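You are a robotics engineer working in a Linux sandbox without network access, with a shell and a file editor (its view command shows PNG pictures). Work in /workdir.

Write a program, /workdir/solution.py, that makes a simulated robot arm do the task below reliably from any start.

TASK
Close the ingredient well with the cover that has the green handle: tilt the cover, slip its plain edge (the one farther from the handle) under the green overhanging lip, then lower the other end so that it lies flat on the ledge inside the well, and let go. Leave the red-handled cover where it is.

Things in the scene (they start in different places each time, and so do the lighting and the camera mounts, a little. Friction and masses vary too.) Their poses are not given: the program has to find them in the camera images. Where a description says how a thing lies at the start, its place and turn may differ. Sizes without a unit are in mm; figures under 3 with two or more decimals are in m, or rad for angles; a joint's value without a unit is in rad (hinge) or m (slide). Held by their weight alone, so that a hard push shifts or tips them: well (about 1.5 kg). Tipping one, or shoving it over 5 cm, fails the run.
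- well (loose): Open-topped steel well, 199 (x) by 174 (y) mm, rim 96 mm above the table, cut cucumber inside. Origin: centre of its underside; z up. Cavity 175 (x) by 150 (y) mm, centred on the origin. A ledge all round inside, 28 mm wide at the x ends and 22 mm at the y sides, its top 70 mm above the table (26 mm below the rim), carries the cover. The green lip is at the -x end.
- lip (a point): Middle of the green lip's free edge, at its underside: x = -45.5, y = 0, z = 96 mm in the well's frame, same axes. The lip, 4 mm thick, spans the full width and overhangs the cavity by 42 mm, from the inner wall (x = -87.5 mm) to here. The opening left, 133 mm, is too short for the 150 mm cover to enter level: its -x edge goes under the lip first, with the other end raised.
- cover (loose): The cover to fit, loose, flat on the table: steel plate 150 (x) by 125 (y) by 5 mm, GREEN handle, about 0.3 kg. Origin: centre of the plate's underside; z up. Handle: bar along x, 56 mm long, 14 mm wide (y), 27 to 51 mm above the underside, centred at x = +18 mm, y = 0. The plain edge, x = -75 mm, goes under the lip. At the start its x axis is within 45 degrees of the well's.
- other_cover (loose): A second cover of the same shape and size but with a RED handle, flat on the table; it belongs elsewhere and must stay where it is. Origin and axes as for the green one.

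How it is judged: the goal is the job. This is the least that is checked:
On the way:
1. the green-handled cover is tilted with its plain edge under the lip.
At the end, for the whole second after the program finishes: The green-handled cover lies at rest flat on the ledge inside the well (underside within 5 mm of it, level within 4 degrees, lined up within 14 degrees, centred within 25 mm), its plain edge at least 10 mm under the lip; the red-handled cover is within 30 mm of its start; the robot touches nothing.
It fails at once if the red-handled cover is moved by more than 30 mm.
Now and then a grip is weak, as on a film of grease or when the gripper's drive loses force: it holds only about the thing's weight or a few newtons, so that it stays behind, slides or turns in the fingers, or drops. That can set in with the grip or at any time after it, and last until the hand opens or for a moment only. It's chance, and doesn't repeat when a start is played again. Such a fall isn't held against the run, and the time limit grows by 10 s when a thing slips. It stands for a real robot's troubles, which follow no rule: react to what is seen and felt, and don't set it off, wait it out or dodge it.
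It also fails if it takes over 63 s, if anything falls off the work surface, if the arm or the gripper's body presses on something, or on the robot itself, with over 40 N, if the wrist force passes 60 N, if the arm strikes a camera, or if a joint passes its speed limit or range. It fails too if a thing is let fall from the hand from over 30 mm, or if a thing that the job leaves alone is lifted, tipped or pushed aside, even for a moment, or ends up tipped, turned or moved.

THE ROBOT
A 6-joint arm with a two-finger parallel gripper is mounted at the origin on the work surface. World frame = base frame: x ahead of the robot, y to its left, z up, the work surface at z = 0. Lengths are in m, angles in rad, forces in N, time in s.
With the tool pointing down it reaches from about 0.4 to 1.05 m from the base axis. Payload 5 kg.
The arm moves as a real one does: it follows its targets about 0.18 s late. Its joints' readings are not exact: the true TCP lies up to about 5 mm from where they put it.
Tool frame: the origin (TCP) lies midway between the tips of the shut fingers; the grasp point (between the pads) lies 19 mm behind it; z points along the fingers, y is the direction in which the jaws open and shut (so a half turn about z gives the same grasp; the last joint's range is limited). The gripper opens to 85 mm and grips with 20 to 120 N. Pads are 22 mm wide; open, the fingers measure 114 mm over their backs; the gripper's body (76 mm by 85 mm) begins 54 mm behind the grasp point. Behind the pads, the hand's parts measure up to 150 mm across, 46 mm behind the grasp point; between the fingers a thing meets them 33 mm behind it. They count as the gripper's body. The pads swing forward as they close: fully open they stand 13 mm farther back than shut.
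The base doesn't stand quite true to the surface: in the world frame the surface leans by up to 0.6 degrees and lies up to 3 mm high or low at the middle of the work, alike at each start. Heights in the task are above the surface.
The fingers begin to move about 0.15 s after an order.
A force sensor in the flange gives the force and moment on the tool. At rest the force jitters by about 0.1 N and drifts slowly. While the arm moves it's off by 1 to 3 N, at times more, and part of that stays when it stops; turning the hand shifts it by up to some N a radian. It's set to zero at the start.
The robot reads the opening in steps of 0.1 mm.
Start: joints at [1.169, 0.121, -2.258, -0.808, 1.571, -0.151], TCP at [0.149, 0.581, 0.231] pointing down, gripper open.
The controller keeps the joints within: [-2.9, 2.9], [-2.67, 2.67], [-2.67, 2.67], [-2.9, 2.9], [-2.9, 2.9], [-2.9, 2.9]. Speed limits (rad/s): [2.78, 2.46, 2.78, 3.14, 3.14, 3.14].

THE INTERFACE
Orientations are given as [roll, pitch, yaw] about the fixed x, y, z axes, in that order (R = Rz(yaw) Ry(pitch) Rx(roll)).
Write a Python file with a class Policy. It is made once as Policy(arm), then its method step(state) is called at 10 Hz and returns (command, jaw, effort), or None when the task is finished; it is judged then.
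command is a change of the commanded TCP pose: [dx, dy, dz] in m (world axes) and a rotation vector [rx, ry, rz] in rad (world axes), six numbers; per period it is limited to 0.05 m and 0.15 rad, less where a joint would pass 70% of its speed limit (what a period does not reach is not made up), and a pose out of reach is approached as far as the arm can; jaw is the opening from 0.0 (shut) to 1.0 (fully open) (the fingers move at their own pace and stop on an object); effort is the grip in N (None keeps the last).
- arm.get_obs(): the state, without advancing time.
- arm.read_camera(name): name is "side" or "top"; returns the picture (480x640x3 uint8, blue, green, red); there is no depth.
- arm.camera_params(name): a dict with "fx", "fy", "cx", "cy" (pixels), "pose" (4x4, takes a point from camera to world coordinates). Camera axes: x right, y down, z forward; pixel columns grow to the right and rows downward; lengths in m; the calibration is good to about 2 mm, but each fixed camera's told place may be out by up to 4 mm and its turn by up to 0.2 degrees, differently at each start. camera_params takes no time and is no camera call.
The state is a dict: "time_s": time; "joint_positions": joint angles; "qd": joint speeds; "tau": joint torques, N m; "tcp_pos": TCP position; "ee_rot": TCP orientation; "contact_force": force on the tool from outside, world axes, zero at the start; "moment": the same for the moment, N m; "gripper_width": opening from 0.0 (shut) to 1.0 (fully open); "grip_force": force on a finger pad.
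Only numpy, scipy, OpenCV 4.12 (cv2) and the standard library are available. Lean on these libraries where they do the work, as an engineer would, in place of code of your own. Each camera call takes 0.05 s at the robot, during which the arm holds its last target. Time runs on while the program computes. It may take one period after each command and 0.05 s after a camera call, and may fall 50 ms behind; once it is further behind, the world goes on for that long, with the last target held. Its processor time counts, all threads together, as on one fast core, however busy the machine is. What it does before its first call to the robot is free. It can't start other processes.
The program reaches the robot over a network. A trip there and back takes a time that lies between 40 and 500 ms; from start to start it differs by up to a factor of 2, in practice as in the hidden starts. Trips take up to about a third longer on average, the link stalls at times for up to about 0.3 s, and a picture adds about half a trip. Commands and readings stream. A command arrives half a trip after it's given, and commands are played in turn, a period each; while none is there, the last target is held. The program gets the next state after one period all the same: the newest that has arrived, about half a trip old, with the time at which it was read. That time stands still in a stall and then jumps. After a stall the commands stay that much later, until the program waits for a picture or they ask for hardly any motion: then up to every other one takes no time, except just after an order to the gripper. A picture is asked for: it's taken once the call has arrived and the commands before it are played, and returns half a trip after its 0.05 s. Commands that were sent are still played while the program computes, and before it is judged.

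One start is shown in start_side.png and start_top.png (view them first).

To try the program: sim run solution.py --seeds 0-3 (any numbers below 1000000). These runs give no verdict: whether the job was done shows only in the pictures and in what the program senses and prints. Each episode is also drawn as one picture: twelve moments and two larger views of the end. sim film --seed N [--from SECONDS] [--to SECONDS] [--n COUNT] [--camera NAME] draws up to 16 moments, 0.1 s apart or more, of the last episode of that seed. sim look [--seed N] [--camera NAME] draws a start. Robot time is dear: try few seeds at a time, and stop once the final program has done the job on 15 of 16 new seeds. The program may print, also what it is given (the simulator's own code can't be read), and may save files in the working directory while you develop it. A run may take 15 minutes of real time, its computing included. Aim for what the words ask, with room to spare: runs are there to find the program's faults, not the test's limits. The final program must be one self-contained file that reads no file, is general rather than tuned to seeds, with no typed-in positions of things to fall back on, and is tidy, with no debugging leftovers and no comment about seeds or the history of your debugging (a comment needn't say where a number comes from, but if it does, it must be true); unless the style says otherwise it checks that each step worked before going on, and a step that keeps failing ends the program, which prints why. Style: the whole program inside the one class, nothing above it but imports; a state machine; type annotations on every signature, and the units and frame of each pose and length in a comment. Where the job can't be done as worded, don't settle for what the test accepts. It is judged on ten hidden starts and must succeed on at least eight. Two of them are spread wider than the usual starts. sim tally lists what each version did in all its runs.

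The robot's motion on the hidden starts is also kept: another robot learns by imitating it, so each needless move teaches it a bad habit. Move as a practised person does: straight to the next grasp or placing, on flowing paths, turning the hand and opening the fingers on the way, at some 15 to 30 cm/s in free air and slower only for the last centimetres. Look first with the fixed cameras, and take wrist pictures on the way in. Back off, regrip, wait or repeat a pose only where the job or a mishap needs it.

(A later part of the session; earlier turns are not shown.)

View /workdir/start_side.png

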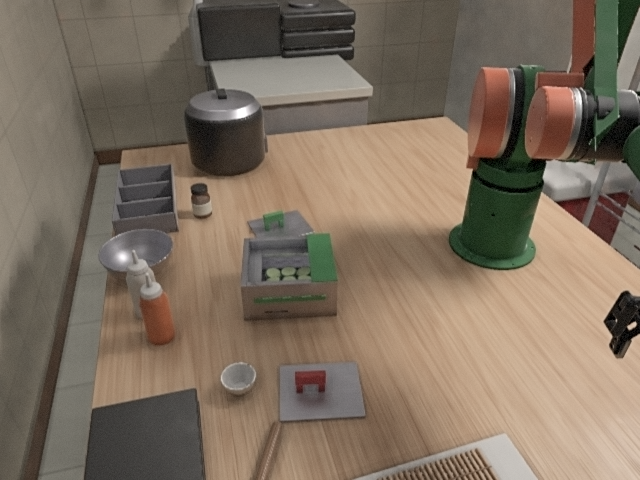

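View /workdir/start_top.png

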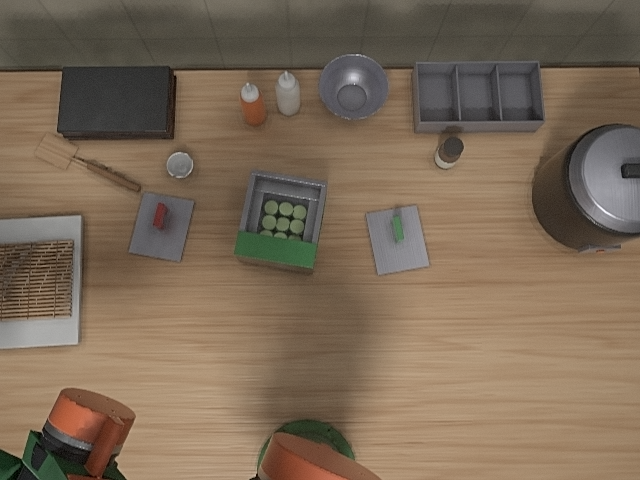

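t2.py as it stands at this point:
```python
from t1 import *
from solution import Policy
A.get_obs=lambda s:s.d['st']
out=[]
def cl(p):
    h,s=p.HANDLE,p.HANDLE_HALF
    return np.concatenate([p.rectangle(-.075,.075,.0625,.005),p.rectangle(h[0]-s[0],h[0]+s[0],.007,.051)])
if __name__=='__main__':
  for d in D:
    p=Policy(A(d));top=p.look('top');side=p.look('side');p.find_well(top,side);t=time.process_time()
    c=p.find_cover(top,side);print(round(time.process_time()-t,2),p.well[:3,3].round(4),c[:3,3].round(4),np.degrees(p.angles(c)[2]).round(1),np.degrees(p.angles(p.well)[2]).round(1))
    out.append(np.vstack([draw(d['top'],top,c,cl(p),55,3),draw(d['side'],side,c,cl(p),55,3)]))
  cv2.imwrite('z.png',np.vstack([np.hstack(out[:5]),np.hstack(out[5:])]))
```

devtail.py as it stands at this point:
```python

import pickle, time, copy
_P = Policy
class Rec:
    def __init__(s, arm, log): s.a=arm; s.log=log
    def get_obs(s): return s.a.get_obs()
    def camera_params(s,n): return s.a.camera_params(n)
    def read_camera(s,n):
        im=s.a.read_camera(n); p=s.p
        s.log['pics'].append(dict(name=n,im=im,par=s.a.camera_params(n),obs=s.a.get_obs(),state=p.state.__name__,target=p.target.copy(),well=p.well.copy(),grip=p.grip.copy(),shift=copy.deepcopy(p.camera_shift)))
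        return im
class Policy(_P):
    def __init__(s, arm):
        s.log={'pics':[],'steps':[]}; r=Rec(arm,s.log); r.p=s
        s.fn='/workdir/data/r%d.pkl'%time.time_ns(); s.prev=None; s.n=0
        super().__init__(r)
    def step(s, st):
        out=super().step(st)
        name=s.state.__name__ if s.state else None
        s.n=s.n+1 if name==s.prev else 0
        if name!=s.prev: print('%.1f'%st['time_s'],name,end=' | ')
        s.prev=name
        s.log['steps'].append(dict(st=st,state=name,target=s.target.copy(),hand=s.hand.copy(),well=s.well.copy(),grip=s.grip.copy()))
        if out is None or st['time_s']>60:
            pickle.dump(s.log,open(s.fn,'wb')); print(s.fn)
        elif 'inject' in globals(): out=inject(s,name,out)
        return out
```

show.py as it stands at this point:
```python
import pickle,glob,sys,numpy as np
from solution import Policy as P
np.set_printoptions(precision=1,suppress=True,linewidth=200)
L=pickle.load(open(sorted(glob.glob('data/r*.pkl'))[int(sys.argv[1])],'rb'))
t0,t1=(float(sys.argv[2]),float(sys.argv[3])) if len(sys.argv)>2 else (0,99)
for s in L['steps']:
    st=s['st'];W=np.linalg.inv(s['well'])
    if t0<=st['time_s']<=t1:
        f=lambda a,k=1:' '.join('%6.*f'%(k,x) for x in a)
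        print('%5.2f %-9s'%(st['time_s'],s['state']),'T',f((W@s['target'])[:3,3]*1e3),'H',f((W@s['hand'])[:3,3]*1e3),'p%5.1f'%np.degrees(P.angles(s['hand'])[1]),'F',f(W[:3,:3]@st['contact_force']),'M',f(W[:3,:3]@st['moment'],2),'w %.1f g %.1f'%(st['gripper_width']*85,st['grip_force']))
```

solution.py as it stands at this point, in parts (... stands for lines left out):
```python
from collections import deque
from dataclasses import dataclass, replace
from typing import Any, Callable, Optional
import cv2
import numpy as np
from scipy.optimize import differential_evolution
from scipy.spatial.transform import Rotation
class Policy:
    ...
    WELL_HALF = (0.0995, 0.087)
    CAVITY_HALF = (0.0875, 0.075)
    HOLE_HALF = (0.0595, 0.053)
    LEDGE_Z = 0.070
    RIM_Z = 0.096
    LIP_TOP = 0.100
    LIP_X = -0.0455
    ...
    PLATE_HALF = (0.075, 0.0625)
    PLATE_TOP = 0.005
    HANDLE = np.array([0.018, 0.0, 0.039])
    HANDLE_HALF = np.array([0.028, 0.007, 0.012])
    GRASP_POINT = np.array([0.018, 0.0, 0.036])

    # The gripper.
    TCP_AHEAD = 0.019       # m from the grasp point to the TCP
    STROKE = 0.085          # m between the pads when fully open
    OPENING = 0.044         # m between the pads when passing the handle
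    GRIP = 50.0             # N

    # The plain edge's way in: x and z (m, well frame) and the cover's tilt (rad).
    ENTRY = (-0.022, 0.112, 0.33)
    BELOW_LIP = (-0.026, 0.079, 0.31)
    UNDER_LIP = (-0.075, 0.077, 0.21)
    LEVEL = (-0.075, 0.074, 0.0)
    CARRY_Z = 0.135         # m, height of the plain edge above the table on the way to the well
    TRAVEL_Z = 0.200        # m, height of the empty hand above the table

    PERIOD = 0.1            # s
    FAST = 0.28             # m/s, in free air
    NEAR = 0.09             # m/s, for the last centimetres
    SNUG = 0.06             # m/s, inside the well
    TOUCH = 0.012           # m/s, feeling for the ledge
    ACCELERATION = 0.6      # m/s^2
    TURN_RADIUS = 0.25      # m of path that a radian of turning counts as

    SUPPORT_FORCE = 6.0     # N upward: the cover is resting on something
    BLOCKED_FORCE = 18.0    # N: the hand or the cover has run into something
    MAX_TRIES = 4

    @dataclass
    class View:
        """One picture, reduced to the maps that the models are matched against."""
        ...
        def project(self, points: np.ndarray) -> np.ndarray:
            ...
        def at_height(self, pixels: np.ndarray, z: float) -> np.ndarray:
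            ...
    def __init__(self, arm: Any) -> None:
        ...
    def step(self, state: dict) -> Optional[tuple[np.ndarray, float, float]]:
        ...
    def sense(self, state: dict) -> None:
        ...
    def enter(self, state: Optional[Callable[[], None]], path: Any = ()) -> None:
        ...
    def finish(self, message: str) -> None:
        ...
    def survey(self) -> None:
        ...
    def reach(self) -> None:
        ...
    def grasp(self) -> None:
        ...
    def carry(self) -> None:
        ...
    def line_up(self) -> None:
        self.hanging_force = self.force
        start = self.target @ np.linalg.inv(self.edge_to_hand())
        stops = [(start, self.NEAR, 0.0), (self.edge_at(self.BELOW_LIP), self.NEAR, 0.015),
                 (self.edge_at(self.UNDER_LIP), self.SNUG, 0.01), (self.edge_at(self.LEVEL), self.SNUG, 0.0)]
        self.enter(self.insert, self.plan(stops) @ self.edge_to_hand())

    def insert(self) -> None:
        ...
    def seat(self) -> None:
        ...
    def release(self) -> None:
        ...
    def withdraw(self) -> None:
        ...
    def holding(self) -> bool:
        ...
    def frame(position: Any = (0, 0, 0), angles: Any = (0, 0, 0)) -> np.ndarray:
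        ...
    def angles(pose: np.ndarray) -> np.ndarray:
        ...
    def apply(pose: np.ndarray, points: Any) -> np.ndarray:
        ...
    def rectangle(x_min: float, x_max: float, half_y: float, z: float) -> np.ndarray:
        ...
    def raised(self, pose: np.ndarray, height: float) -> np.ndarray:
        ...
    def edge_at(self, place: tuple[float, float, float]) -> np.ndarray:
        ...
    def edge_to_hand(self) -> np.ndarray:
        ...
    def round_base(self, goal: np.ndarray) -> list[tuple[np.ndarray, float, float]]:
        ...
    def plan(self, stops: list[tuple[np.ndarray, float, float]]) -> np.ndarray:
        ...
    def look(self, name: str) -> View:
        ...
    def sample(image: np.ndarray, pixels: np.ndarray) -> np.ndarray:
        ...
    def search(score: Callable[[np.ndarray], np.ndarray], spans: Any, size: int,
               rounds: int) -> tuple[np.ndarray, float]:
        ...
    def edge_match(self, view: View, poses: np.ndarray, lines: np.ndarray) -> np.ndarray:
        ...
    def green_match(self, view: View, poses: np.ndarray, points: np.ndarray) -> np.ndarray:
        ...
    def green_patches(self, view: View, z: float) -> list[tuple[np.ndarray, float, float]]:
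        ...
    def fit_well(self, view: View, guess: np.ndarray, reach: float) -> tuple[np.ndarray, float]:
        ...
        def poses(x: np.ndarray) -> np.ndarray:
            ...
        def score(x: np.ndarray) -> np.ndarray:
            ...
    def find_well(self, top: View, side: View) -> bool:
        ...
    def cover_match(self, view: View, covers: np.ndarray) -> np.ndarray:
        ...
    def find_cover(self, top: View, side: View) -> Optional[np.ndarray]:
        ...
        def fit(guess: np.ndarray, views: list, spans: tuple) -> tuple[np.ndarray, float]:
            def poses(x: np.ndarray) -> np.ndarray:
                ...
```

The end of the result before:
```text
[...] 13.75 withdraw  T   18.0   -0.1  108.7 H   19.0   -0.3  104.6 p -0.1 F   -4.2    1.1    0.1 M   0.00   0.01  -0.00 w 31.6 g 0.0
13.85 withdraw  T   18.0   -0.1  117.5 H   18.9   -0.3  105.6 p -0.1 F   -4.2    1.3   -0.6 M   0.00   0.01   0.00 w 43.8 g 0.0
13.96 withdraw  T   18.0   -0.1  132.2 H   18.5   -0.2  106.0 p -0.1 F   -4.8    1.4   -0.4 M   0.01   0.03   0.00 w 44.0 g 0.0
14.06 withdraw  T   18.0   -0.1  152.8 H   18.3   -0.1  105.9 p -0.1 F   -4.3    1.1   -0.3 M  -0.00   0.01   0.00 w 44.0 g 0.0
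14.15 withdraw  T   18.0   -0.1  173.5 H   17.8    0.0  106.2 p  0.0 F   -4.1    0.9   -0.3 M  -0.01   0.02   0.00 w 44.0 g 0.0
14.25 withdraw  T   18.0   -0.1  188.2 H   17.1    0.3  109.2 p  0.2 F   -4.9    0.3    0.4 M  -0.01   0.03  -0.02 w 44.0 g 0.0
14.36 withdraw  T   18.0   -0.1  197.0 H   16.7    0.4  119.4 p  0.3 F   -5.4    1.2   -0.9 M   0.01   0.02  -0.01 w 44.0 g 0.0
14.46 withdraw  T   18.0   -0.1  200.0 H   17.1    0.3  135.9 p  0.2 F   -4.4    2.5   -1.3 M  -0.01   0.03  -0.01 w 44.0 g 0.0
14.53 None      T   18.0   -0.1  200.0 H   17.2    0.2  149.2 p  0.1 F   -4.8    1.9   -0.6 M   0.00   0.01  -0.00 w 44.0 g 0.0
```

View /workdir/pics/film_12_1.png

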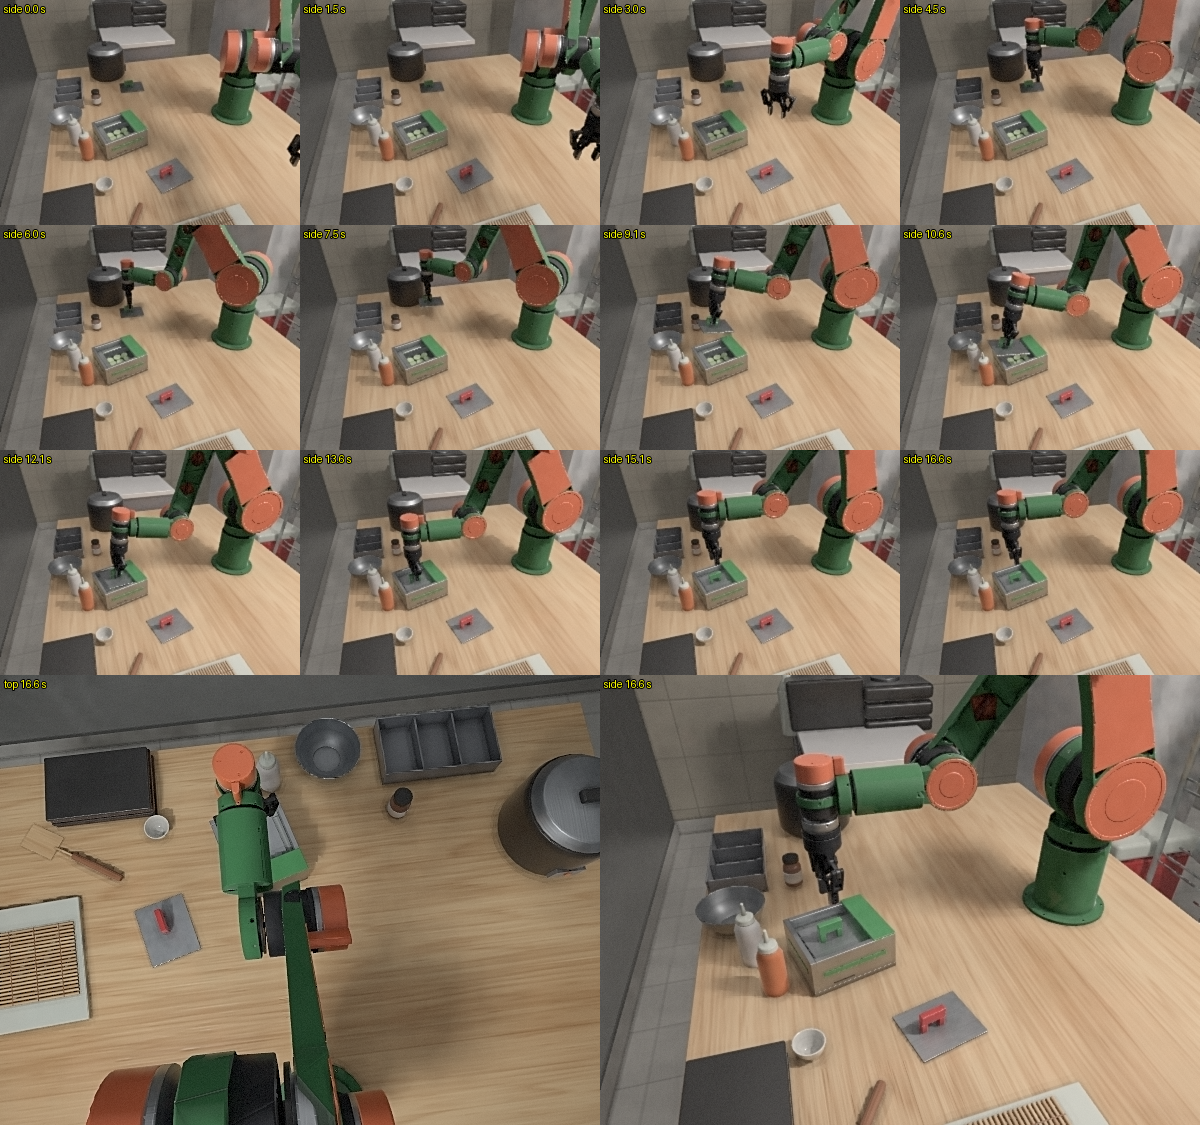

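```bash
cd /workdir; python3 - <<'E'
s=open('devtail.py').read()
s=s.replace("s.log['pics'].append(dict(","s.log.put('pics',dict(").replace("s.log['steps'].append(dict(","s.log.put('steps',dict(")
s=s.replace("s.log={'pics':[],'steps':[]}; r=","s.log=Log(); r=").replace("pickle.dump(s.log,open(s.fn,'wb')); print(s.fn)","print(s.log.f.name)")
s=s.replace("class Rec:","class Log:\n    def __init__(s): s.f=open('/workdir/data/s%d.pkl'%time.time_ns(),'wb')\n    def put(s,k,v): pickle.dump((k,v),s.f); s.f.flush()\nclass Rec:")
open('devtail.py','w').write(s)
open('ld.py','w').write('''import pickle,glob
def files(): return sorted(glob.glob('/workdir/data/s*.pkl'))
def load(i):
    L={'pics':[],'steps':[]};f=open(files()[i],'rb')
    while True:
        try:k,v=pickle.load(f)
        except EOFError: return L
        L[k].append(v)
''')
s=open('show.py').read().replace("L=pickle.load(open(sorted(glob.glob('data/r*.pkl'))[int(sys.argv[1])],'rb'))","from ld import load\nL=load(int(sys.argv[1]))")
open('show.py','w').write(s)
s=open('solution.py').read()
s=s.replace("GRIP = 50.0","GRIP = 20.0").replace("(self.edge_at(self.LEVEL), self.SNUG, 0.0)]","(self.edge_at((-.075,.064,.21)), .015, 0.0),(self.edge_at((-.075,.066,.07)), .04, 0.0)]").replace("SUPPORT_FORCE = 6.0","SUPPORT_FORCE = 22.0").replace("TOUCH = 0.012","TOUCH = 0.005")
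open('dev.py','w').write(s+open('devtail.py').read())
E
sim run dev.py --seeds 2-3; python3 show.py -2 6.5 20;  python3 show.py -1 7 20
```

```text
seed 2: ran (13.57 s, 0.16 s of it while the program computed)
  peaks (forces smoothed over 0.04 s; joint_speed as a share of its limit): {'wrist_N': 50.96, 'joint_speed': 0.38}
  printed:
    [np.float64(0.46), np.float64(0.12)]
    0.0 reach | 3.3 grasp | 3.9 carry | 6.3 line_up | 7.0 insert | 9.8 seat | 10.4 release | 10.9 withdraw | done
    11.7 None | /workdir/data/s1799217415061990770.pkl
seed 3: ran (16.96 s, 0.23 s of it while the program computed)
  peaks (forces smoothed over 0.04 s; joint_speed as a share of its limit): {'wrist_N': 43.37, 'joint_speed': 0.29}
  printed:
    [np.float64(0.08), np.float64(0.32)]
    0.0 reach | 6.0 grasp | 6.6 carry | 8.6 line_up | 9.4 insert | 12.2 seat | 13.5 release | 14.0 withdraw | done
    14.8 None | /workdir/data/s1799217414977856096.pkl
seed 2 drawn, picture: /workdir/pics/film_14_2.png
seed 3 drawn, picture: /workdir/pics/film_14_3.png
2 run
 6.50 grasp     T  -25.3 -289.2   34.5 H  -26.0 -289.2   35.0 p  0.0 F   -0.3   -2.1   -0.4 M  -0.02   0.01  -0.01 w 28.3 g 0.0
 6.62 carry     T  -25.3 -289.2   37.5 H  -25.3 -289.3   35.6 p -0.1 F    0.6   -2.0    1.1 M  -0.22  -0.01  -0.00 w 13.6 g 23.1
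 6.71 carry     T  -25.3 -289.2   46.2 H  -25.1 -289.4   35.8 p -0.1 F   -0.3   -2.0   -1.7 M  -0.06   0.04  -0.03 w 13.6 g 22.6
 6.79 carry     T  -25.3 -289.2   60.9 H  -25.0 -289.4   35.8 p -0.1 F   -0.3   -2.1   -1.4 M  -0.13   0.03   0.01 w 13.6 g 22.5
 6.92 carry     T  -25.3 -289.2   81.3 H  -25.0 -289.5   35.9 p -0.1 F   -0.2   -2.0   -1.5 M  -0.08   0.02  -0.03 w 13.6 g 22.6
 7.01 carry     T  -25.3 -289.2  107.4 H  -25.0 -289.4   35.9 p -0.1 F   -0.3   -2.2   -2.1 M  -0.07   0.00  -0.01 w 13.6 g 22.5
 7.12 carry     T  -24.4 -286.2  135.1 H  -25.2 -289.2   38.5 p  0.1 F    0.5   -2.2   -3.9 M  -0.06   0.01  -0.02 w 13.6 g 22.5
 7.22 carry     T  -20.1 -272.3  159.8 H  -25.7 -288.7   47.2 p  0.2 F    0.0   -2.4   -4.8 M  -0.05  -0.03  -0.03 w 13.6 g 22.3
 7.32 carry     T  -12.8 -248.0  173.7 H  -25.8 -288.6   63.0 p  0.2 F   -0.7   -2.5   -3.4 M  -0.04  -0.02  -0.01 w 13.6 g 22.3
 7.41 carry     T   -4.9 -221.1  178.0 H  -25.5 -288.9   82.5 p  0.2 F   -0.1   -2.3   -4.6 M  -0.06  -0.02  -0.02 w 13.6 g 22.3
 7.50 carry     T    2.9 -194.1  180.8 H  -24.8 -288.8  106.2 p  0.0 F    1.4   -2.7   -3.1 M  -0.09  -0.02  -0.01 w 13.6 g 22.3
 7.60 carry     T   10.5 -167.2  183.5 H  -22.2 -285.0  134.9 p -0.6 F   -0.9   -3.8   -2.2 M  -0.15   0.00  -0.01 w 13.6 g 22.3
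 7.70 carry     T   17.9 -140.3  186.1 H  -16.7 -272.9  161.5 p -2.0 F   -0.6   -4.6   -1.8 M  -0.14   0.01  -0.02 w 13.6 g 22.3
 7.82 carry     T   25.2 -113.5  188.7 H   -8.6 -247.4  180.0 p -3.8 F   -1.2   -4.4   -0.2 M  -0.07   0.04  -0.04 w 13.6 g 22.3
 7.90 carry     T   32.3  -86.8  191.2 H   -2.8 -225.3  184.5 p -5.1 F   -1.4   -3.3    0.4 M  -0.02   0.04  -0.02 w 13.6 g 22.3
 7.99 carry     T   39.2  -60.2  193.7 H    3.4 -200.0  185.3 p -6.3 F   -1.8   -2.4   -2.0 M   0.00   0.10  -0.02 w 13.6 g 22.3
 8.11 carry     T   45.6  -35.1  194.9 H   11.6 -168.1  186.3 p -8.1 F    0.2   -3.1   -1.1 M  -0.03   0.13  -0.04 w 13.6 g 22.3
 8.22 carry     T   50.4  -16.0  192.6 H   19.8 -139.1  189.7 p-10.1 F   -1.6   -2.3   -2.9 M  -0.00   0.16  -0.01 w 13.6 g 22.3
 8.30 carry     T   53.3   -4.0  186.4 H   26.0 -116.8  192.5 p-11.6 F   -1.4   -1.7   -0.1 M  -0.02   0.19  -0.02 w 13.6 g 22.3
 8.40 carry     T   54.3   -0.3  179.1 H   33.2  -90.1  195.2 p-13.3 F   -0.9   -4.3   -1.1 M  -0.02   0.22  -0.02 w 13.6 g 22.3
 8.51 carry     T   54.3    0.0  176.2 H   40.5  -61.7  197.5 p-15.2 F    1.2   -2.2   -1.6 M   0.02   0.26  -0.02 w 13.6 g 22.3
 8.59 line_up   T   54.3    0.0  176.2 H   45.6  -41.7  198.1 p-16.5 F    0.4   -1.6   -1.1 M   0.03   0.28  -0.03 w 13.6 g 22.3
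 9.38 insert    T   54.1    0.0  173.2 H   54.6   -0.6  178.3 p-19.1 F   -0.4   -1.9   -2.5 M  -0.03   0.33  -0.03 w 13.6 g 22.3
 9.47 insert    T   53.4    0.0  164.9 H   54.6   -0.4  178.0 p-19.1 F   -0.4   -2.2   -2.2 M  -0.02   0.32  -0.01 w 13.6 g 22.3
 9.57 insert    T   52.7    0.0  155.7 H   54.5   -0.2  177.2 p-19.0 F    0.1   -2.1   -1.9 M  -0.03   0.34  -0.03 w 13.6 g 22.3
 9.68 insert    T   50.6    0.0  147.6 H   54.4   -0.1  176.5 p-19.0 F   -0.1   -1.9   -2.0 M  -0.01   0.34  -0.03 w 13.6 g 22.3
 9.78 insert    T   46.4    0.0  142.1 H   54.5    0.0  175.2 p-19.0 F   -0.1   -1.7   -1.7 M  -0.03   0.32  -0.03 w 13.6 g 22.3
 9.88 insert    T   41.6    0.0  139.5 H   54.4    0.1  171.1 p-18.9 F    0.6   -2.3   -0.9 M  -0.03   0.30  -0.03 w 13.6 g 22.3
 9.96 insert    T   37.0    0.0  138.3 H   53.9    0.1  165.5 p-18.7 F   -0.1   -2.3   -2.1 M  -0.04   0.32  -0.02 w 13.6 g 22.3
10.07 insert    T   32.3    0.0  137.2 H   52.1    0.2  154.7 p-18.1 F    0.5   -1.0   -2.5 M  -0.04   0.31  -0.02 w 13.6 g 22.3
10.18 insert    T   27.7    0.0  136.1 H   49.0    0.6  144.4 p-17.3 F    0.2   -1.9   -3.0 M  -0.03   0.31  -0.03 w 13.6 g 22.3
10.24 insert    T   23.0    0.0  135.0 H   47.2    0.7  141.5 p-17.0 F    0.9   -2.8   -3.0 M  -0.05   0.30  -0.03 w 13.6 g 22.3
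10.38 insert    T   18.4    0.0  133.9 H   41.4    0.6  139.1 p-16.3 F    0.1   -1.2   -2.8 M  -0.03   0.30  -0.03 w 13.6 g 22.3
10.47 insert    T   13.9    0.0  132.6 H   37.2    0.4  139.1 p-15.9 F   -0.4   -1.9   -2.5 M  -0.03   0.29  -0.03 w 13.6 g 22.3
10.58 insert    T   10.7    0.0  130.0 H   32.4   -0.1  139.0 p-15.3 F    0.8   -1.6   -2.5 M  -0.04   0.26  -0.02 w 13.6 g 22.3
10.68 insert    T    9.2    0.0  127.0 H   27.8   -0.2  137.7 p-14.7 F   -0.0   -2.2   -3.0 M  -0.03   0.24  -0.02 w 13.6 g 22.3
10.78 insert    T    8.6    0.0  124.5 H   22.8   -0.1  135.7 p-14.0 F   -0.3   -1.4   -2.7 M  -0.03   0.24  -0.02 w 13.6 g 22.3
10.88 insert    T    8.5    0.0  122.6 H   18.0    0.0  134.0 p-13.3 F    0.1   -1.7   -2.7 M  -0.03   0.23  -0.01 w 13.6 g 22.3
10.98 insert    T    8.5    0.0  121.0 H   14.2   -0.0  132.8 p-12.9 F    0.5   -2.2   -2.4 M  -0.03   0.24  -0.02 w 13.6 g 22.3
11.08 insert    T    8.5    0.0  119.5 H   11.6   -0.1  131.0 p-12.5 F    0.5   -1.4   -2.8 M  -0.04   0.21  -0.02 w 13.6 g 22.3
11.18 insert    T    8.7    0.0  118.3 H   10.1   -0.1  128.2 p-12.3 F    1.1   -0.9    0.5 M  -0.11   0.22  -0.00 w 13.6 g 22.7
11.28 insert    T    9.5    0.0  117.3 H    9.3   -0.1  125.3 p-12.2 F    1.2   -1.7    3.0 M  -0.18   0.22  -0.02 w 13.6 g 23.2
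11.37 insert    T   10.3    0.0  116.1 H    8.3    0.2  122.3 p-12.0 F    1.3   -1.5    3.9 M  -0.20   0.25   0.00 w 13.6 g 23.3
11.47 insert    T   11.1    0.0  115.0 H    7.6    0.5  120.0 p-11.9 F    0.6   -1.6    2.7 M  -0.20   0.28   0.00 w 13.6 g 23.3
11.58 insert    T   11.9    0.0  113.9 H    7.5    0.4  118.6 p-11.8 F    0.5   -0.8    3.2 M  -0.05   0.29  -0.01 w 13.6 g 23.2
11.68 insert    T   12.7    0.0  112.7 H    7.7   -0.2  116.8 p-11.4 F    0.6   -2.0    3.0 M  -0.15   0.28  -0.03 w 13.6 g 23.2
11.76 insert    T   13.4    0.0  111.6 H    8.2   -0.4  115.3 p-10.7 F   -0.8   -2.1    0.9 M  -0.22   0.55  -0.02 w 13.6 g 23.1
11.87 insert    T   14.1    0.0  110.4 H    9.9   -0.3  115.5 p-10.0 F    0.8   -1.7   -3.0 M  -0.02   0.14  -0.01 w 13.6 g 22.3
11.97 insert    T   14.8    0.0  109.2 H   11.3   -0.2  115.8 p -9.2 F    0.3   -1.8   -2.4 M  -0.04   0.12  -0.03 w 13.6 g 22.3
12.08 insert    T   15.3    0.0  108.4 H   12.4   -0.1  114.9 p -8.2 F   -0.1   -2.0   -2.4 M  -0.03   0.11  -0.03 w 13.6 g 22.3
12.17 seat      T   15.3    0.0  108.2 H   13.0   -0.1  113.8 p -7.5 F    0.1   -2.0   -2.4 M  -0.02   0.10  -0.02 w 13.6 g 22.3
12.28 seat      T   15.3    0.0  107.8 H   13.7   -0.1  112.4 p -6.5 F   -0.0   -1.8   -1.9 M  -0.04   0.07  -0.02 w 13.6 g 22.3
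12.38 seat      T   15.3    0.0  107.3 H   14.5   -0.1  111.1 p -5.5 F   -0.1   -1.7   -2.1 M  -0.03   0.06  -0.02 w 13.6 g 22.3
12.48 seat      T   15.3    0.0  106.8 H   15.4   -0.1  110.5 p -4.8 F    0.0   -1.8   -2.8 M  -0.02   0.06  -0.01 w 13.6 g 22.3
12.58 seat      T   15.3    0.0  106.3 H   16.1   -0.2  110.2 p -4.4 F    0.4   -1.5   -2.7 M  -0.03   0.02  -0.02 w 13.6 g 22.3
12.67 seat      T   15.3    0.0  105.8 H   15.9   -0.1  109.6 p -4.3 F   -0.1   -1.9   -2.5 M  -0.03   0.04  -0.02 w 13.6 g 22.3
12.78 seat      T   15.3    0.0  105.3 H   15.3   -0.0  108.5 p -4.1 F   -0.3   -1.9   -2.2 M  -0.02   0.04  -0.01 w 13.6 g 22.3
12.88 seat      T   15.3    0.0  104.9 H   15.0    0.1  107.4 p -4.0 F    0.1   -1.6   -2.7 M  -0.03   0.02  -0.01 w 13.6 g 22.3
12.97 seat      T   15.3    0.0  104.4 H   14.9    0.1  106.5 p -4.0 F    0.1   -1.5   -0.8 M  -0.09  -0.04  -0.02 w 13.6 g 22.7
13.05 seat      T   15.3    0.0  103.9 H   15.1   -0.0  106.4 p -4.0 F   -0.3   -1.5    0.5 M  -0.14  -0.05  -0.02 w 13.6 g 22.9
13.18 seat      T   15.3    0.0  103.4 H   15.4   -0.1  106.1 p -4.0 F   -1.1   -1.7    3.2 M  -0.21  -0.12  -0.04 w 13.6 g 23.3
13.28 seat      T   15.3    0.0  102.9 H   15.6   -0.1  106.0 p -4.1 F   -2.7   -1.5   10.8 M  -0.06   0.04  -0.04 w 13.6 g 24.4
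13.38 seat      T   15.3    0.0  102.4 H   16.0   -0.2  105.9 p -4.2 F   -3.5   -0.7   17.2 M   0.06   0.23  -0.02 w 13.7 g 25.3
13.47 release   T   16.3   -0.3  105.9 H   16.3   -0.3  105.9 p -4.2 F   -4.9   -0.1   23.5 M   0.19   0.41  -0.03 w 13.7 g 26.2
13.58 release   T   16.3   -0.3  105.9 H   16.7   -0.5  105.9 p -4.3 F   -6.4    0.7   30.2 M   0.32   0.61  -0.04 w 13.7 g 27.3
13.67 release   T   16.3   -0.3  105.9 H   17.0   -0.6  105.9 p -4.4 F   -7.2    1.3   36.6 M   0.42   0.80  -0.03 w 13.7 g 28.1
13.77 release   T   16.3   -0.3  105.9 H   17.4   -0.7  105.9 p -4.4 F   -9.2    1.2   43.3 M   0.54   1.02  -0.04 w 13.7 g 29.1
13.88 release   T   16.3   -0.3  105.9 H   17.2   -0.6  105.5 p -4.4 F   -1.7   -1.7   -1.7 M   0.02   0.15  -0.01 w 16.1 g 0.0
13.97 withdraw  T   16.3   -0.3  109.0 H   16.6   -0.4  104.9 p -4.2 F    0.1   -1.7   -0.4 M  -0.03   0.06  -0.02 w 29.3 g 0.0
14.08 withdraw  T   16.3   -0.3  117.7 H   17.0   -0.6  105.8 p -4.3 F   -0.5   -1.3   -0.4 M  -0.02   0.05  -0.03 w 43.8 g 0.0
14.17 withdraw  T   16.3   -0.3  132.4 H   17.2   -0.6  106.3 p -4.3 F   -0.2   -1.4   -0.5 M  -0.02   0.06  -0.00 w 44.0 g 0.0
14.28 withdraw  T   16.3   -0.3  153.0 H   16.8   -0.5  106.4 p -4.3 F    0.2   -1.7   -0.6 M  -0.01   0.06  -0.01 w 44.0 g 0.0
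14.34 withdraw  T   16.3   -0.3  173.5 H   16.5   -0.3  106.3 p -4.2 F    0.4   -1.7   -0.9 M  -0.02   0.05  -0.01 w 44.0 g 0.0
14.48 withdraw  T   16.3   -0.3  188.2 H   15.3    0.1  109.3 p -4.0 F    0.1   -1.4   -1.9 M  -0.03   0.05  -0.01 w 44.0 g 0.0
14.58 withdraw  T   16.3   -0.3  197.0 H   14.9    0.3  118.1 p -3.8 F    0.2   -2.5   -1.0 M  -0.03   0.06  -0.02 w 44.0 g 0.0
14.66 withdraw  T   16.3   -0.3  200.0 H   15.1    0.2  129.1 p -3.8 F    0.2   -2.4   -1.6 M  -0.01   0.05  -0.01 w 44.0 g 0.0
14.78 None      T   16.3   -0.3  200.0 H   15.9   -0.1  154.0 p -4.0 F   -0.0   -2.4   -1.2 M  -0.03   0.05  -0.02 w 44.0 g 0.0
 7.08 insert    T   53.4    0.0  164.9 H   54.8    0.4  178.3 p-19.1 F   -2.1   -0.9   -3.8 M  -0.00   0.39  -0.03 w 13.6 g 23.8
 7.17 insert    T   52.7   -0.0  155.7 H   54.8    0.2  178.0 p-19.1 F   -2.1   -0.5   -3.5 M  -0.01   0.38  -0.05 w 13.6 g 23.8
 7.28 insert    T   50.6   -0.0  147.6 H   54.7    0.0  176.9 p-19.1 F   -2.4   -1.2   -2.4 M  -0.01   0.38  -0.04 w 13.6 g 23.8
 7.37 insert    T   46.4    0.0  142.1 H   54.7    0.0  173.8 p-19.0 F   -2.2   -0.2   -2.6 M  -0.01   0.36  -0.03 w 13.6 g 23.8
 7.47 insert    T   41.6   -0.0  139.5 H   54.0    0.1  165.1 p-18.7 F   -1.8   -1.6   -2.5 M  -0.00   0.35  -0.03 w 13.6 g 23.8
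 7.57 insert    T   37.0   -0.0  138.3 H   52.2    0.2  154.9 p-18.1 F   -1.6   -0.7   -3.0 M  -0.01   0.36  -0.03 w 13.6 g 23.7
 7.67 insert    T   32.3    0.0  137.2 H   48.9    0.4  144.7 p-17.3 F   -1.4   -1.5   -4.0 M   0.01   0.38  -0.02 w 13.6 g 23.7
 7.78 insert    T   27.7    0.0  136.1 H   45.7    0.0  140.2 p-16.8 F   -2.5   -0.4   -4.4 M  -0.01   0.32  -0.02 w 13.6 g 23.7
 7.86 insert    T   23.0   -0.0  135.0 H   42.6   -0.1  139.5 p-16.5 F   -2.6   -1.2   -3.4 M  -0.00   0.31  -0.03 w 13.6 g 23.7
 7.98 insert    T   18.4    0.0  133.9 H   36.7   -0.0  139.3 p-15.8 F   -1.9   -0.8   -3.0 M  -0.00   0.32  -0.01 w 13.6 g 23.7
 8.07 insert    T   13.9   -0.0  132.6 H   33.2   -0.2  139.3 p-15.4 F   -2.1   -0.0   -2.4 M  -0.02   0.30  -0.02 w 13.6 g 23.7
 8.18 insert    T   10.7    0.0  130.0 H   28.3   -0.2  137.9 p-14.8 F   -1.8   -1.1   -3.5 M  -0.01   0.27  -0.04 w 13.6 g 23.7
 8.27 insert    T    9.2   -0.0  127.0 H   23.8   -0.1  136.1 p-14.1 F   -2.3   -0.8   -3.9 M   0.00   0.28  -0.02 w 13.6 g 23.7
 8.38 insert    T    8.6    0.0  124.5 H   18.7   -0.0  134.3 p-13.4 F   -2.1   -0.7   -3.7 M  -0.00   0.26  -0.03 w 13.6 g 23.7
 8.48 insert    T    8.5    0.0  122.6 H   14.5   -0.0  133.0 p-12.9 F   -1.2   -1.5   -3.3 M   0.01   0.26  -0.02 w 13.6 g 23.7
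 8.58 insert    T    8.5    0.0  121.0 H   11.8   -0.1  131.1 p-12.6 F   -1.9   -1.2   -4.4 M   0.00   0.25  -0.02 w 13.6 g 23.7
 8.68 insert    T    8.5    0.0  119.5 H   10.4   -0.2  128.8 p-12.4 F   -0.5   -0.2    2.4 M  -0.14   0.27  -0.01 w 13.6 g 24.5
 8.77 insert    T    8.7    0.0  118.3 H    9.3   -0.1  125.9 p-12.2 F   -0.9   -1.2    1.9 M  -0.12   0.26  -0.01 w 13.6 g 24.6
 8.87 insert    T    9.5    0.0  117.3 H    8.0    0.3  122.4 p-12.0 F   -0.9   -0.7    2.6 M  -0.18   0.32   0.01 w 13.6 g 24.7
 8.98 insert    T   10.3   -0.0  116.1 H    7.3    0.5  120.0 p-11.9 F   -0.9   -0.8    2.0 M  -0.15   0.31  -0.02 w 13.6 g 24.7
 9.07 insert    T   11.1    0.0  115.0 H    7.6    0.3  119.0 p-11.9 F   -1.8    0.0    1.6 M  -0.03   0.39  -0.04 w 13.6 g 24.7
 9.18 insert    T   11.9   -0.0  113.9 H    7.9   -0.2  117.2 p-11.5 F   -1.0   -0.8    1.9 M  -0.12   0.32  -0.04 w 13.6 g 24.8
 9.27 insert    T   12.7    0.0  112.7 H    8.1   -0.4  115.2 p-10.7 F   -2.6   -1.3    0.3 M  -0.21   0.64  -0.03 w 13.6 g 24.7
 9.38 insert    T   13.4    0.0  111.6 H    9.7   -0.3  115.5 p-10.0 F   -2.1   -0.6   -3.0 M  -0.01   0.17  -0.02 w 13.6 g 23.9
 9.48 insert    T   14.1    0.0  110.4 H   11.2   -0.4  115.7 p -9.2 F   -2.4   -0.7   -3.4 M  -0.01   0.12  -0.04 w 13.6 g 23.9
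 9.58 insert    T   14.8    0.0  109.2 H   12.1   -0.4  114.9 p -8.4 F   -1.8   -1.0   -3.6 M   0.00   0.11  -0.03 w 13.6 g 23.9
 9.62 insert    T   15.3    0.0  108.4 H   12.4   -0.4  114.4 p -8.1 F   -2.3   -0.8   -3.5 M  -0.02   0.10  -0.04 w 13.6 g 23.9
 9.78 seat      T   15.3    0.0  108.2 H   13.4   -0.4  112.4 p -6.6 F   -2.3   -1.2   -3.7 M   0.01   0.07  -0.04 w 13.6 g 23.9
 9.87 seat      T   15.3    0.0  107.8 H   14.5   -0.4  112.3 p -6.1 F   -1.8   -0.7   -3.5 M  -0.00   0.05  -0.04 w 13.6 g 23.9
 9.97 seat      T   15.3    0.0  107.3 H   14.7   -0.3  111.0 p -5.4 F   -3.0   -2.0    4.2 M  -0.17  -0.20  -0.05 w 13.6 g 25.0
10.08 seat      T   15.3    0.0  106.8 H   15.6   -0.4  110.2 p -4.7 F   -3.9   -0.7    8.8 M  -0.12  -0.09  -0.04 w 13.6 g 25.8
10.18 seat      T   15.3    0.0  106.3 H   16.4   -0.4  110.2 p -4.4 F   -3.8   -1.3    5.7 M  -0.11  -0.19  -0.04 w 13.6 g 25.4
10.28 seat      T   15.3    0.0  105.8 H   16.5   -0.4  110.1 p -4.3 F   -5.5   -0.3   16.5 M   0.03   0.05  -0.03 w 13.6 g 27.0
10.38 release   T   16.7   -0.5  110.1 H   16.7   -0.5  110.1 p -4.4 F   -8.0    1.3   30.5 M   0.22   0.32  -0.04 w 13.6 g 29.0
10.48 release   T   16.7   -0.5  110.1 H   17.1   -0.6  110.1 p -4.4 F   -9.1    1.1   35.5 M   0.29   0.46  -0.05 w 13.6 g 29.9
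10.57 release   T   16.7   -0.5  110.1 H   17.5   -0.7  110.1 p -4.5 F  -10.3    1.5   44.0 M   0.40   0.69  -0.04 w 13.6 g 31.2
10.67 release   T   16.7   -0.5  110.1 H   17.9   -0.8  110.0 p -4.5 F  -11.1    2.3   51.2 M   0.50   0.89  -0.02 w 13.6 g 32.2
10.78 release   T   16.7   -0.5  110.1 H   17.6   -0.7  109.6 p -4.4 F   -0.9   -1.1    1.0 M  -0.01  -0.04  -0.03 w 18.3 g 0.0
10.88 withdraw  T   16.7   -0.5  113.0 H   17.3   -0.6  109.5 p -4.3 F   -2.5   -0.9   -0.1 M   0.00   0.04  -0.02 w 31.8 g 0.0
10.97 withdraw  T   16.7   -0.5  121.3 H   17.7   -0.8  110.5 p -4.4 F   -1.5   -1.2    0.3 M   0.01   0.02  -0.02 w 43.8 g 0.0
11.08 withdraw  T   16.7   -0.5  135.4 H   17.5   -0.7  110.6 p -4.4 F   -1.7   -1.3    0.2 M   0.00   0.03  -0.03 w 44.0 g 0.0
11.18 withdraw  T   16.7   -0.5  155.0 H   17.1   -0.5  110.4 p -4.4 F   -1.7   -0.9   -0.1 M  -0.00   0.04  -0.02 w 44.0 g 0.0
11.28 withdraw  T   16.7   -0.5  174.7 H   16.4   -0.3  110.6 p -4.3 F   -2.1   -0.3    0.4 M   0.01   0.04  -0.03 w 44.0 g 0.0
11.37 withdraw  T   16.7   -0.5  188.7 H   15.6   -0.1  112.6 p -4.0 F   -2.3   -1.3   -1.1 M   0.00   0.03  -0.03 w 44.0 g 0.0
11.47 withdraw  T   16.7   -0.5  197.1 H   15.1    0.1  121.2 p -3.9 F   -1.8   -0.9   -0.7 M   0.02   0.06  -0.01 w 44.0 g 0.0
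11.57 withdraw  T   16.7   -0.5  200.0 H   15.2    0.0  135.5 p -3.9 F   -1.2   -1.1   -1.5 M   0.01   0.04  -0.01 w 44.0 g 0.0
11.68 None      T   16.7   -0.5  200.0 H   16.2   -0.3  157.0 p -4.1 F   -2.3   -0.9   -1.1 M   0.01   0.03  -0.03 w 44.0 g 0.0
```

```bash
cd /workdir; cat > t3.py <<'E'
from t2 import *
from ld import load,files
def mk(pic):
    d={'st':pic['obs'],pic['name']:pic['im'],pic['name']+'_p':pic['par']}
    p=Policy(A(d));p.camera_shift=pic['shift'];p.well=pic['well'];p.grip=pic['grip'];p.target=pic['target']
    return p,p.look(pic['name'])
if __name__=='__main__':
  Ls=[pickle.load(open(glob.glob('data/r*.pkl')[0],'rb')),load(0),load(1)]
  out=[]
  for L in Ls:
    pic=L['pics'][2];p,v=mk(pic)
    poses=lambda x:p.target@p.frame(x[...,:3]*(1,0,1),x[...,:3]*(0,1,0))@np.linalg.inv(p.grip)
    x,s=p.search(lambda x:p.cover_match(v,poses(x)),(.02,.5,.02),25,40)
    print(x*(1e3,57.3,1e3),s,(p.hand-p.target)[:3,3]*1e3)
    a=draw(pic['im'],v,poses(x),cl(p),70,4)
    pic=L['pics'][4];p,v=mk(pic)
    out.append(np.vstack([a,draw(pic['im'],v,p.well@p.frame((0,0,.07)),cl(p),70,4)]))
  cv2.imwrite('z.png',np.hstack(out))
E
python3 t3.py
```

View /workdir/z.png

```text
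[-0.22379371  1.44736726  9.79356643] 0.0365652387191685 [-1.77560388 -1.86173247 -1.64038397]
[ 3.70002256 -1.00582161 16.1257927 ] -0.08421372896611484 [-0.73886887 -0.97993867  1.99492383]
[-7.92149753  3.68196156 -4.49263907] -0.027903572936991583 [-2.7816481   1.38902184 -1.99940177]
```

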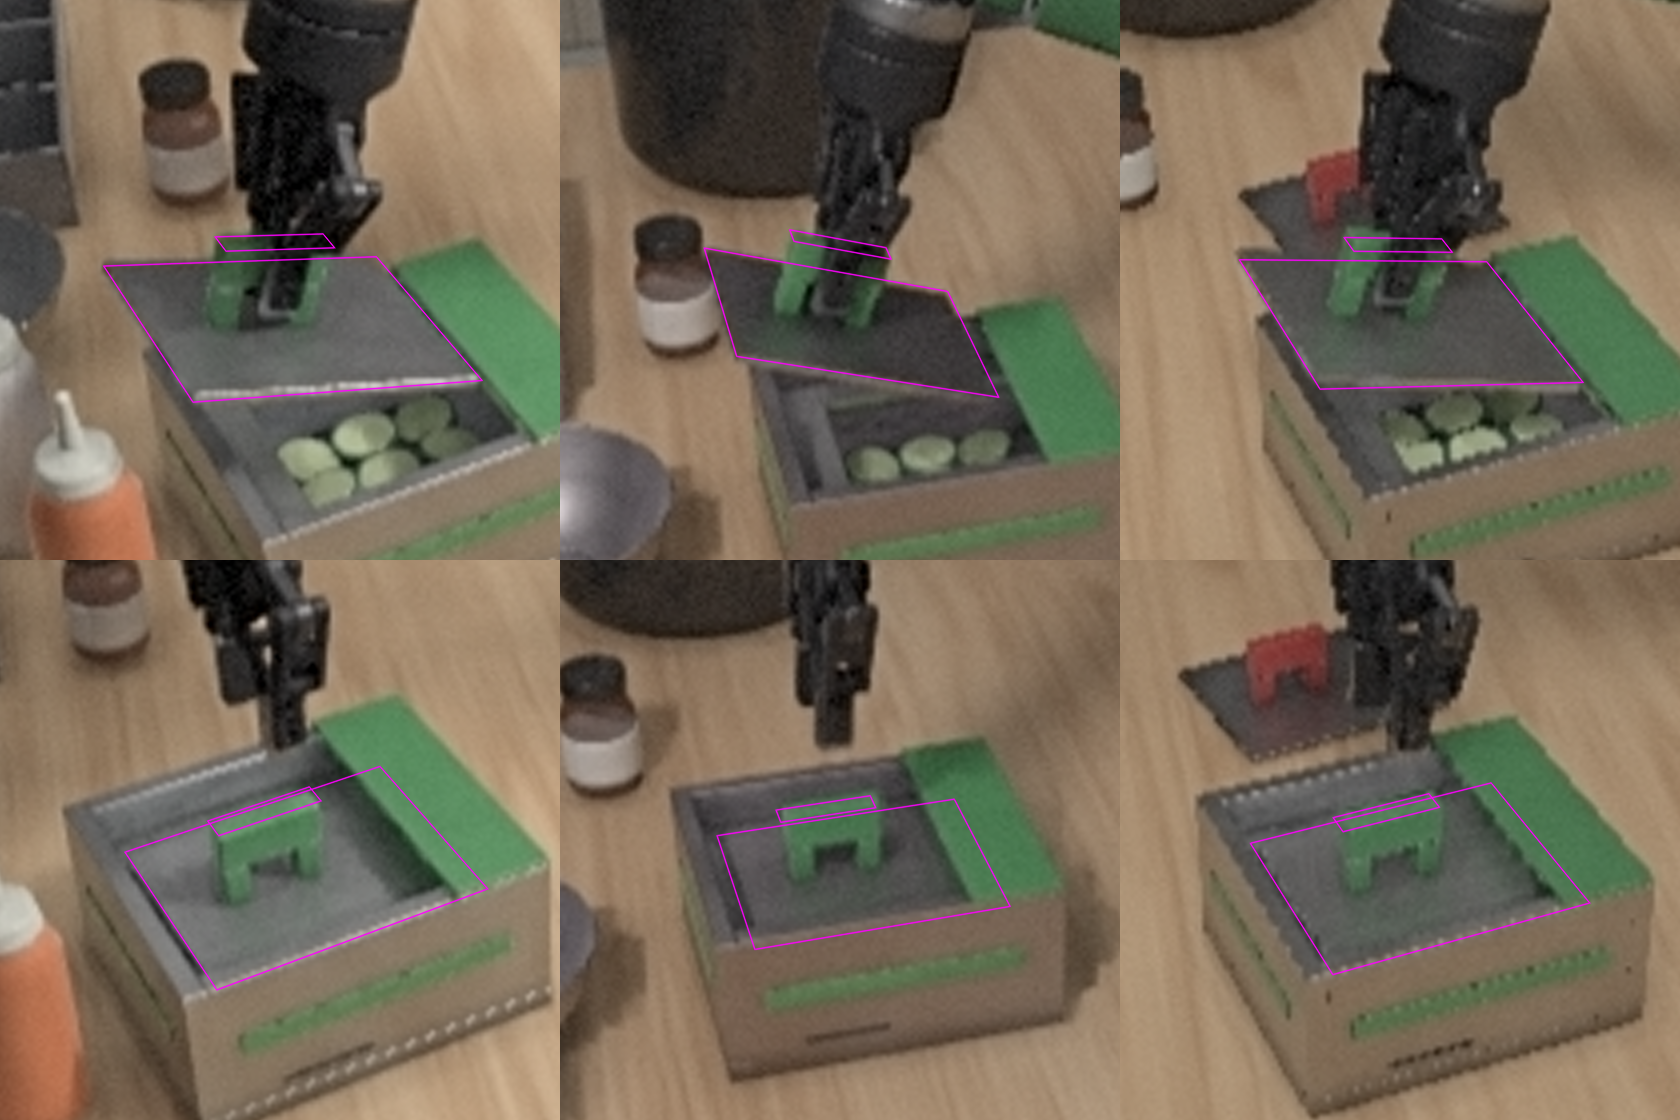

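```bash
cd /workdir; cat > t4.py <<'E'
from t2 import *
import io,contextlib
for d in D:
    p=Policy(A(d));top=p.look('top');side=p.look('side');p.find_well(top,side)
    with contextlib.redirect_stdout(io.StringIO()): c=p.find_cover(top,side)
    s=''
    for n,v in (('top',top),('side',side)):
        im=cv2.GaussianBlur(d[n].astype('float32')+8,(0,0),.7)
        for P,pts in ((c,[[x,0,.045] for x in np.linspace(0,.036,7)]),(p.well,[[-.07,y,.1] for y in np.linspace(-.06,.06,7)]),(p.well,[[x,y,.035] for x in np.linspace(-.02,.04,7) for y in np.linspace(-.04,0,5)]),(c,[[-.04,y,.005] for y in np.linspace(-.05,.05,7)])):
            b,g,r=np.median(p.sample(im,v.project(p.apply(P,pts))[None])[0],axis=0)
            s+='%3d %5.2f %5.2f | '%(g,(g-r)/g,(g-b)/g)
    print(s)
E
python3 t4.py
```

```text
127  0.38  0.30 | 136  0.41  0.33 | 157  0.10  0.20 | 140  0.02 -0.03 | 146  0.27  0.28 | 152  0.34  0.29 | 178  0.06  0.17 | 106 -0.01  0.02 | 
 99  0.38  0.31 | 124  0.41  0.34 | 155  0.09  0.23 |  96  0.03 -0.01 |  86  0.27  0.34 | 141  0.35  0.31 | 169  0.04  0.18 |  88 -0.00  0.00 | 
139  0.32  0.26 | 129  0.43  0.34 | 162  0.09  0.21 | 163 -0.02 -0.06 | 148  0.32  0.27 | 151  0.35  0.30 | 145  0.01  0.09 | 151 -0.04 -0.03 | 
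126  0.30  0.25 | 113  0.40  0.33 | 152  0.08  0.23 | 203 -0.00 -0.01 | 139  0.29  0.26 | 124  0.35  0.31 | 160  0.04  0.16 | 160 -0.02  0.01 | 
133  0.35  0.27 | 121  0.41  0.32 | 127  0.08  0.21 | 142 -0.01 -0.06 | 105  0.17  0.28 | 136  0.29  0.28 | 141  0.05  0.17 | 101 -0.05 -0.01 | 
115  0.40  0.32 | 123  0.43  0.35 | 142  0.09  0.23 | 108 -0.01 -0.03 | 122  0.31  0.31 | 132  0.37  0.32 | 111 -0.08  0.10 |  72 -0.04 -0.01 | 
 94  0.32  0.30 | 109  0.35  0.32 | 122  0.08  0.22 | 111 -0.03 -0.02 | 107  0.30  0.26 | 121  0.34  0.29 | 120  0.00  0.09 | 133 -0.04 -0.02 | 
151  0.35  0.28 | 135  0.44  0.35 | 168  0.09  0.21 | 184  0.03 -0.01 | 173  0.27  0.27 | 156  0.30  0.30 | 169 -0.02  0.11 | 143 -0.01  0.04 | 
124  0.39  0.30 | 140  0.39  0.30 | 149  0.09  0.18 | 113  0.01 -0.01 | 121  0.25  0.30 | 156  0.35  0.29 | 135  0.00  0.10 | 104  0.00  0.06 | 
117  0.40  0.33 | 130  0.39  0.32 | 118  0.09  0.23 | 114  0.01 -0.03 | 151  0.15  0.17 | 148  0.28  0.28 | 134  0.04  0.12 | 244 -0.00 -0.01 |
```

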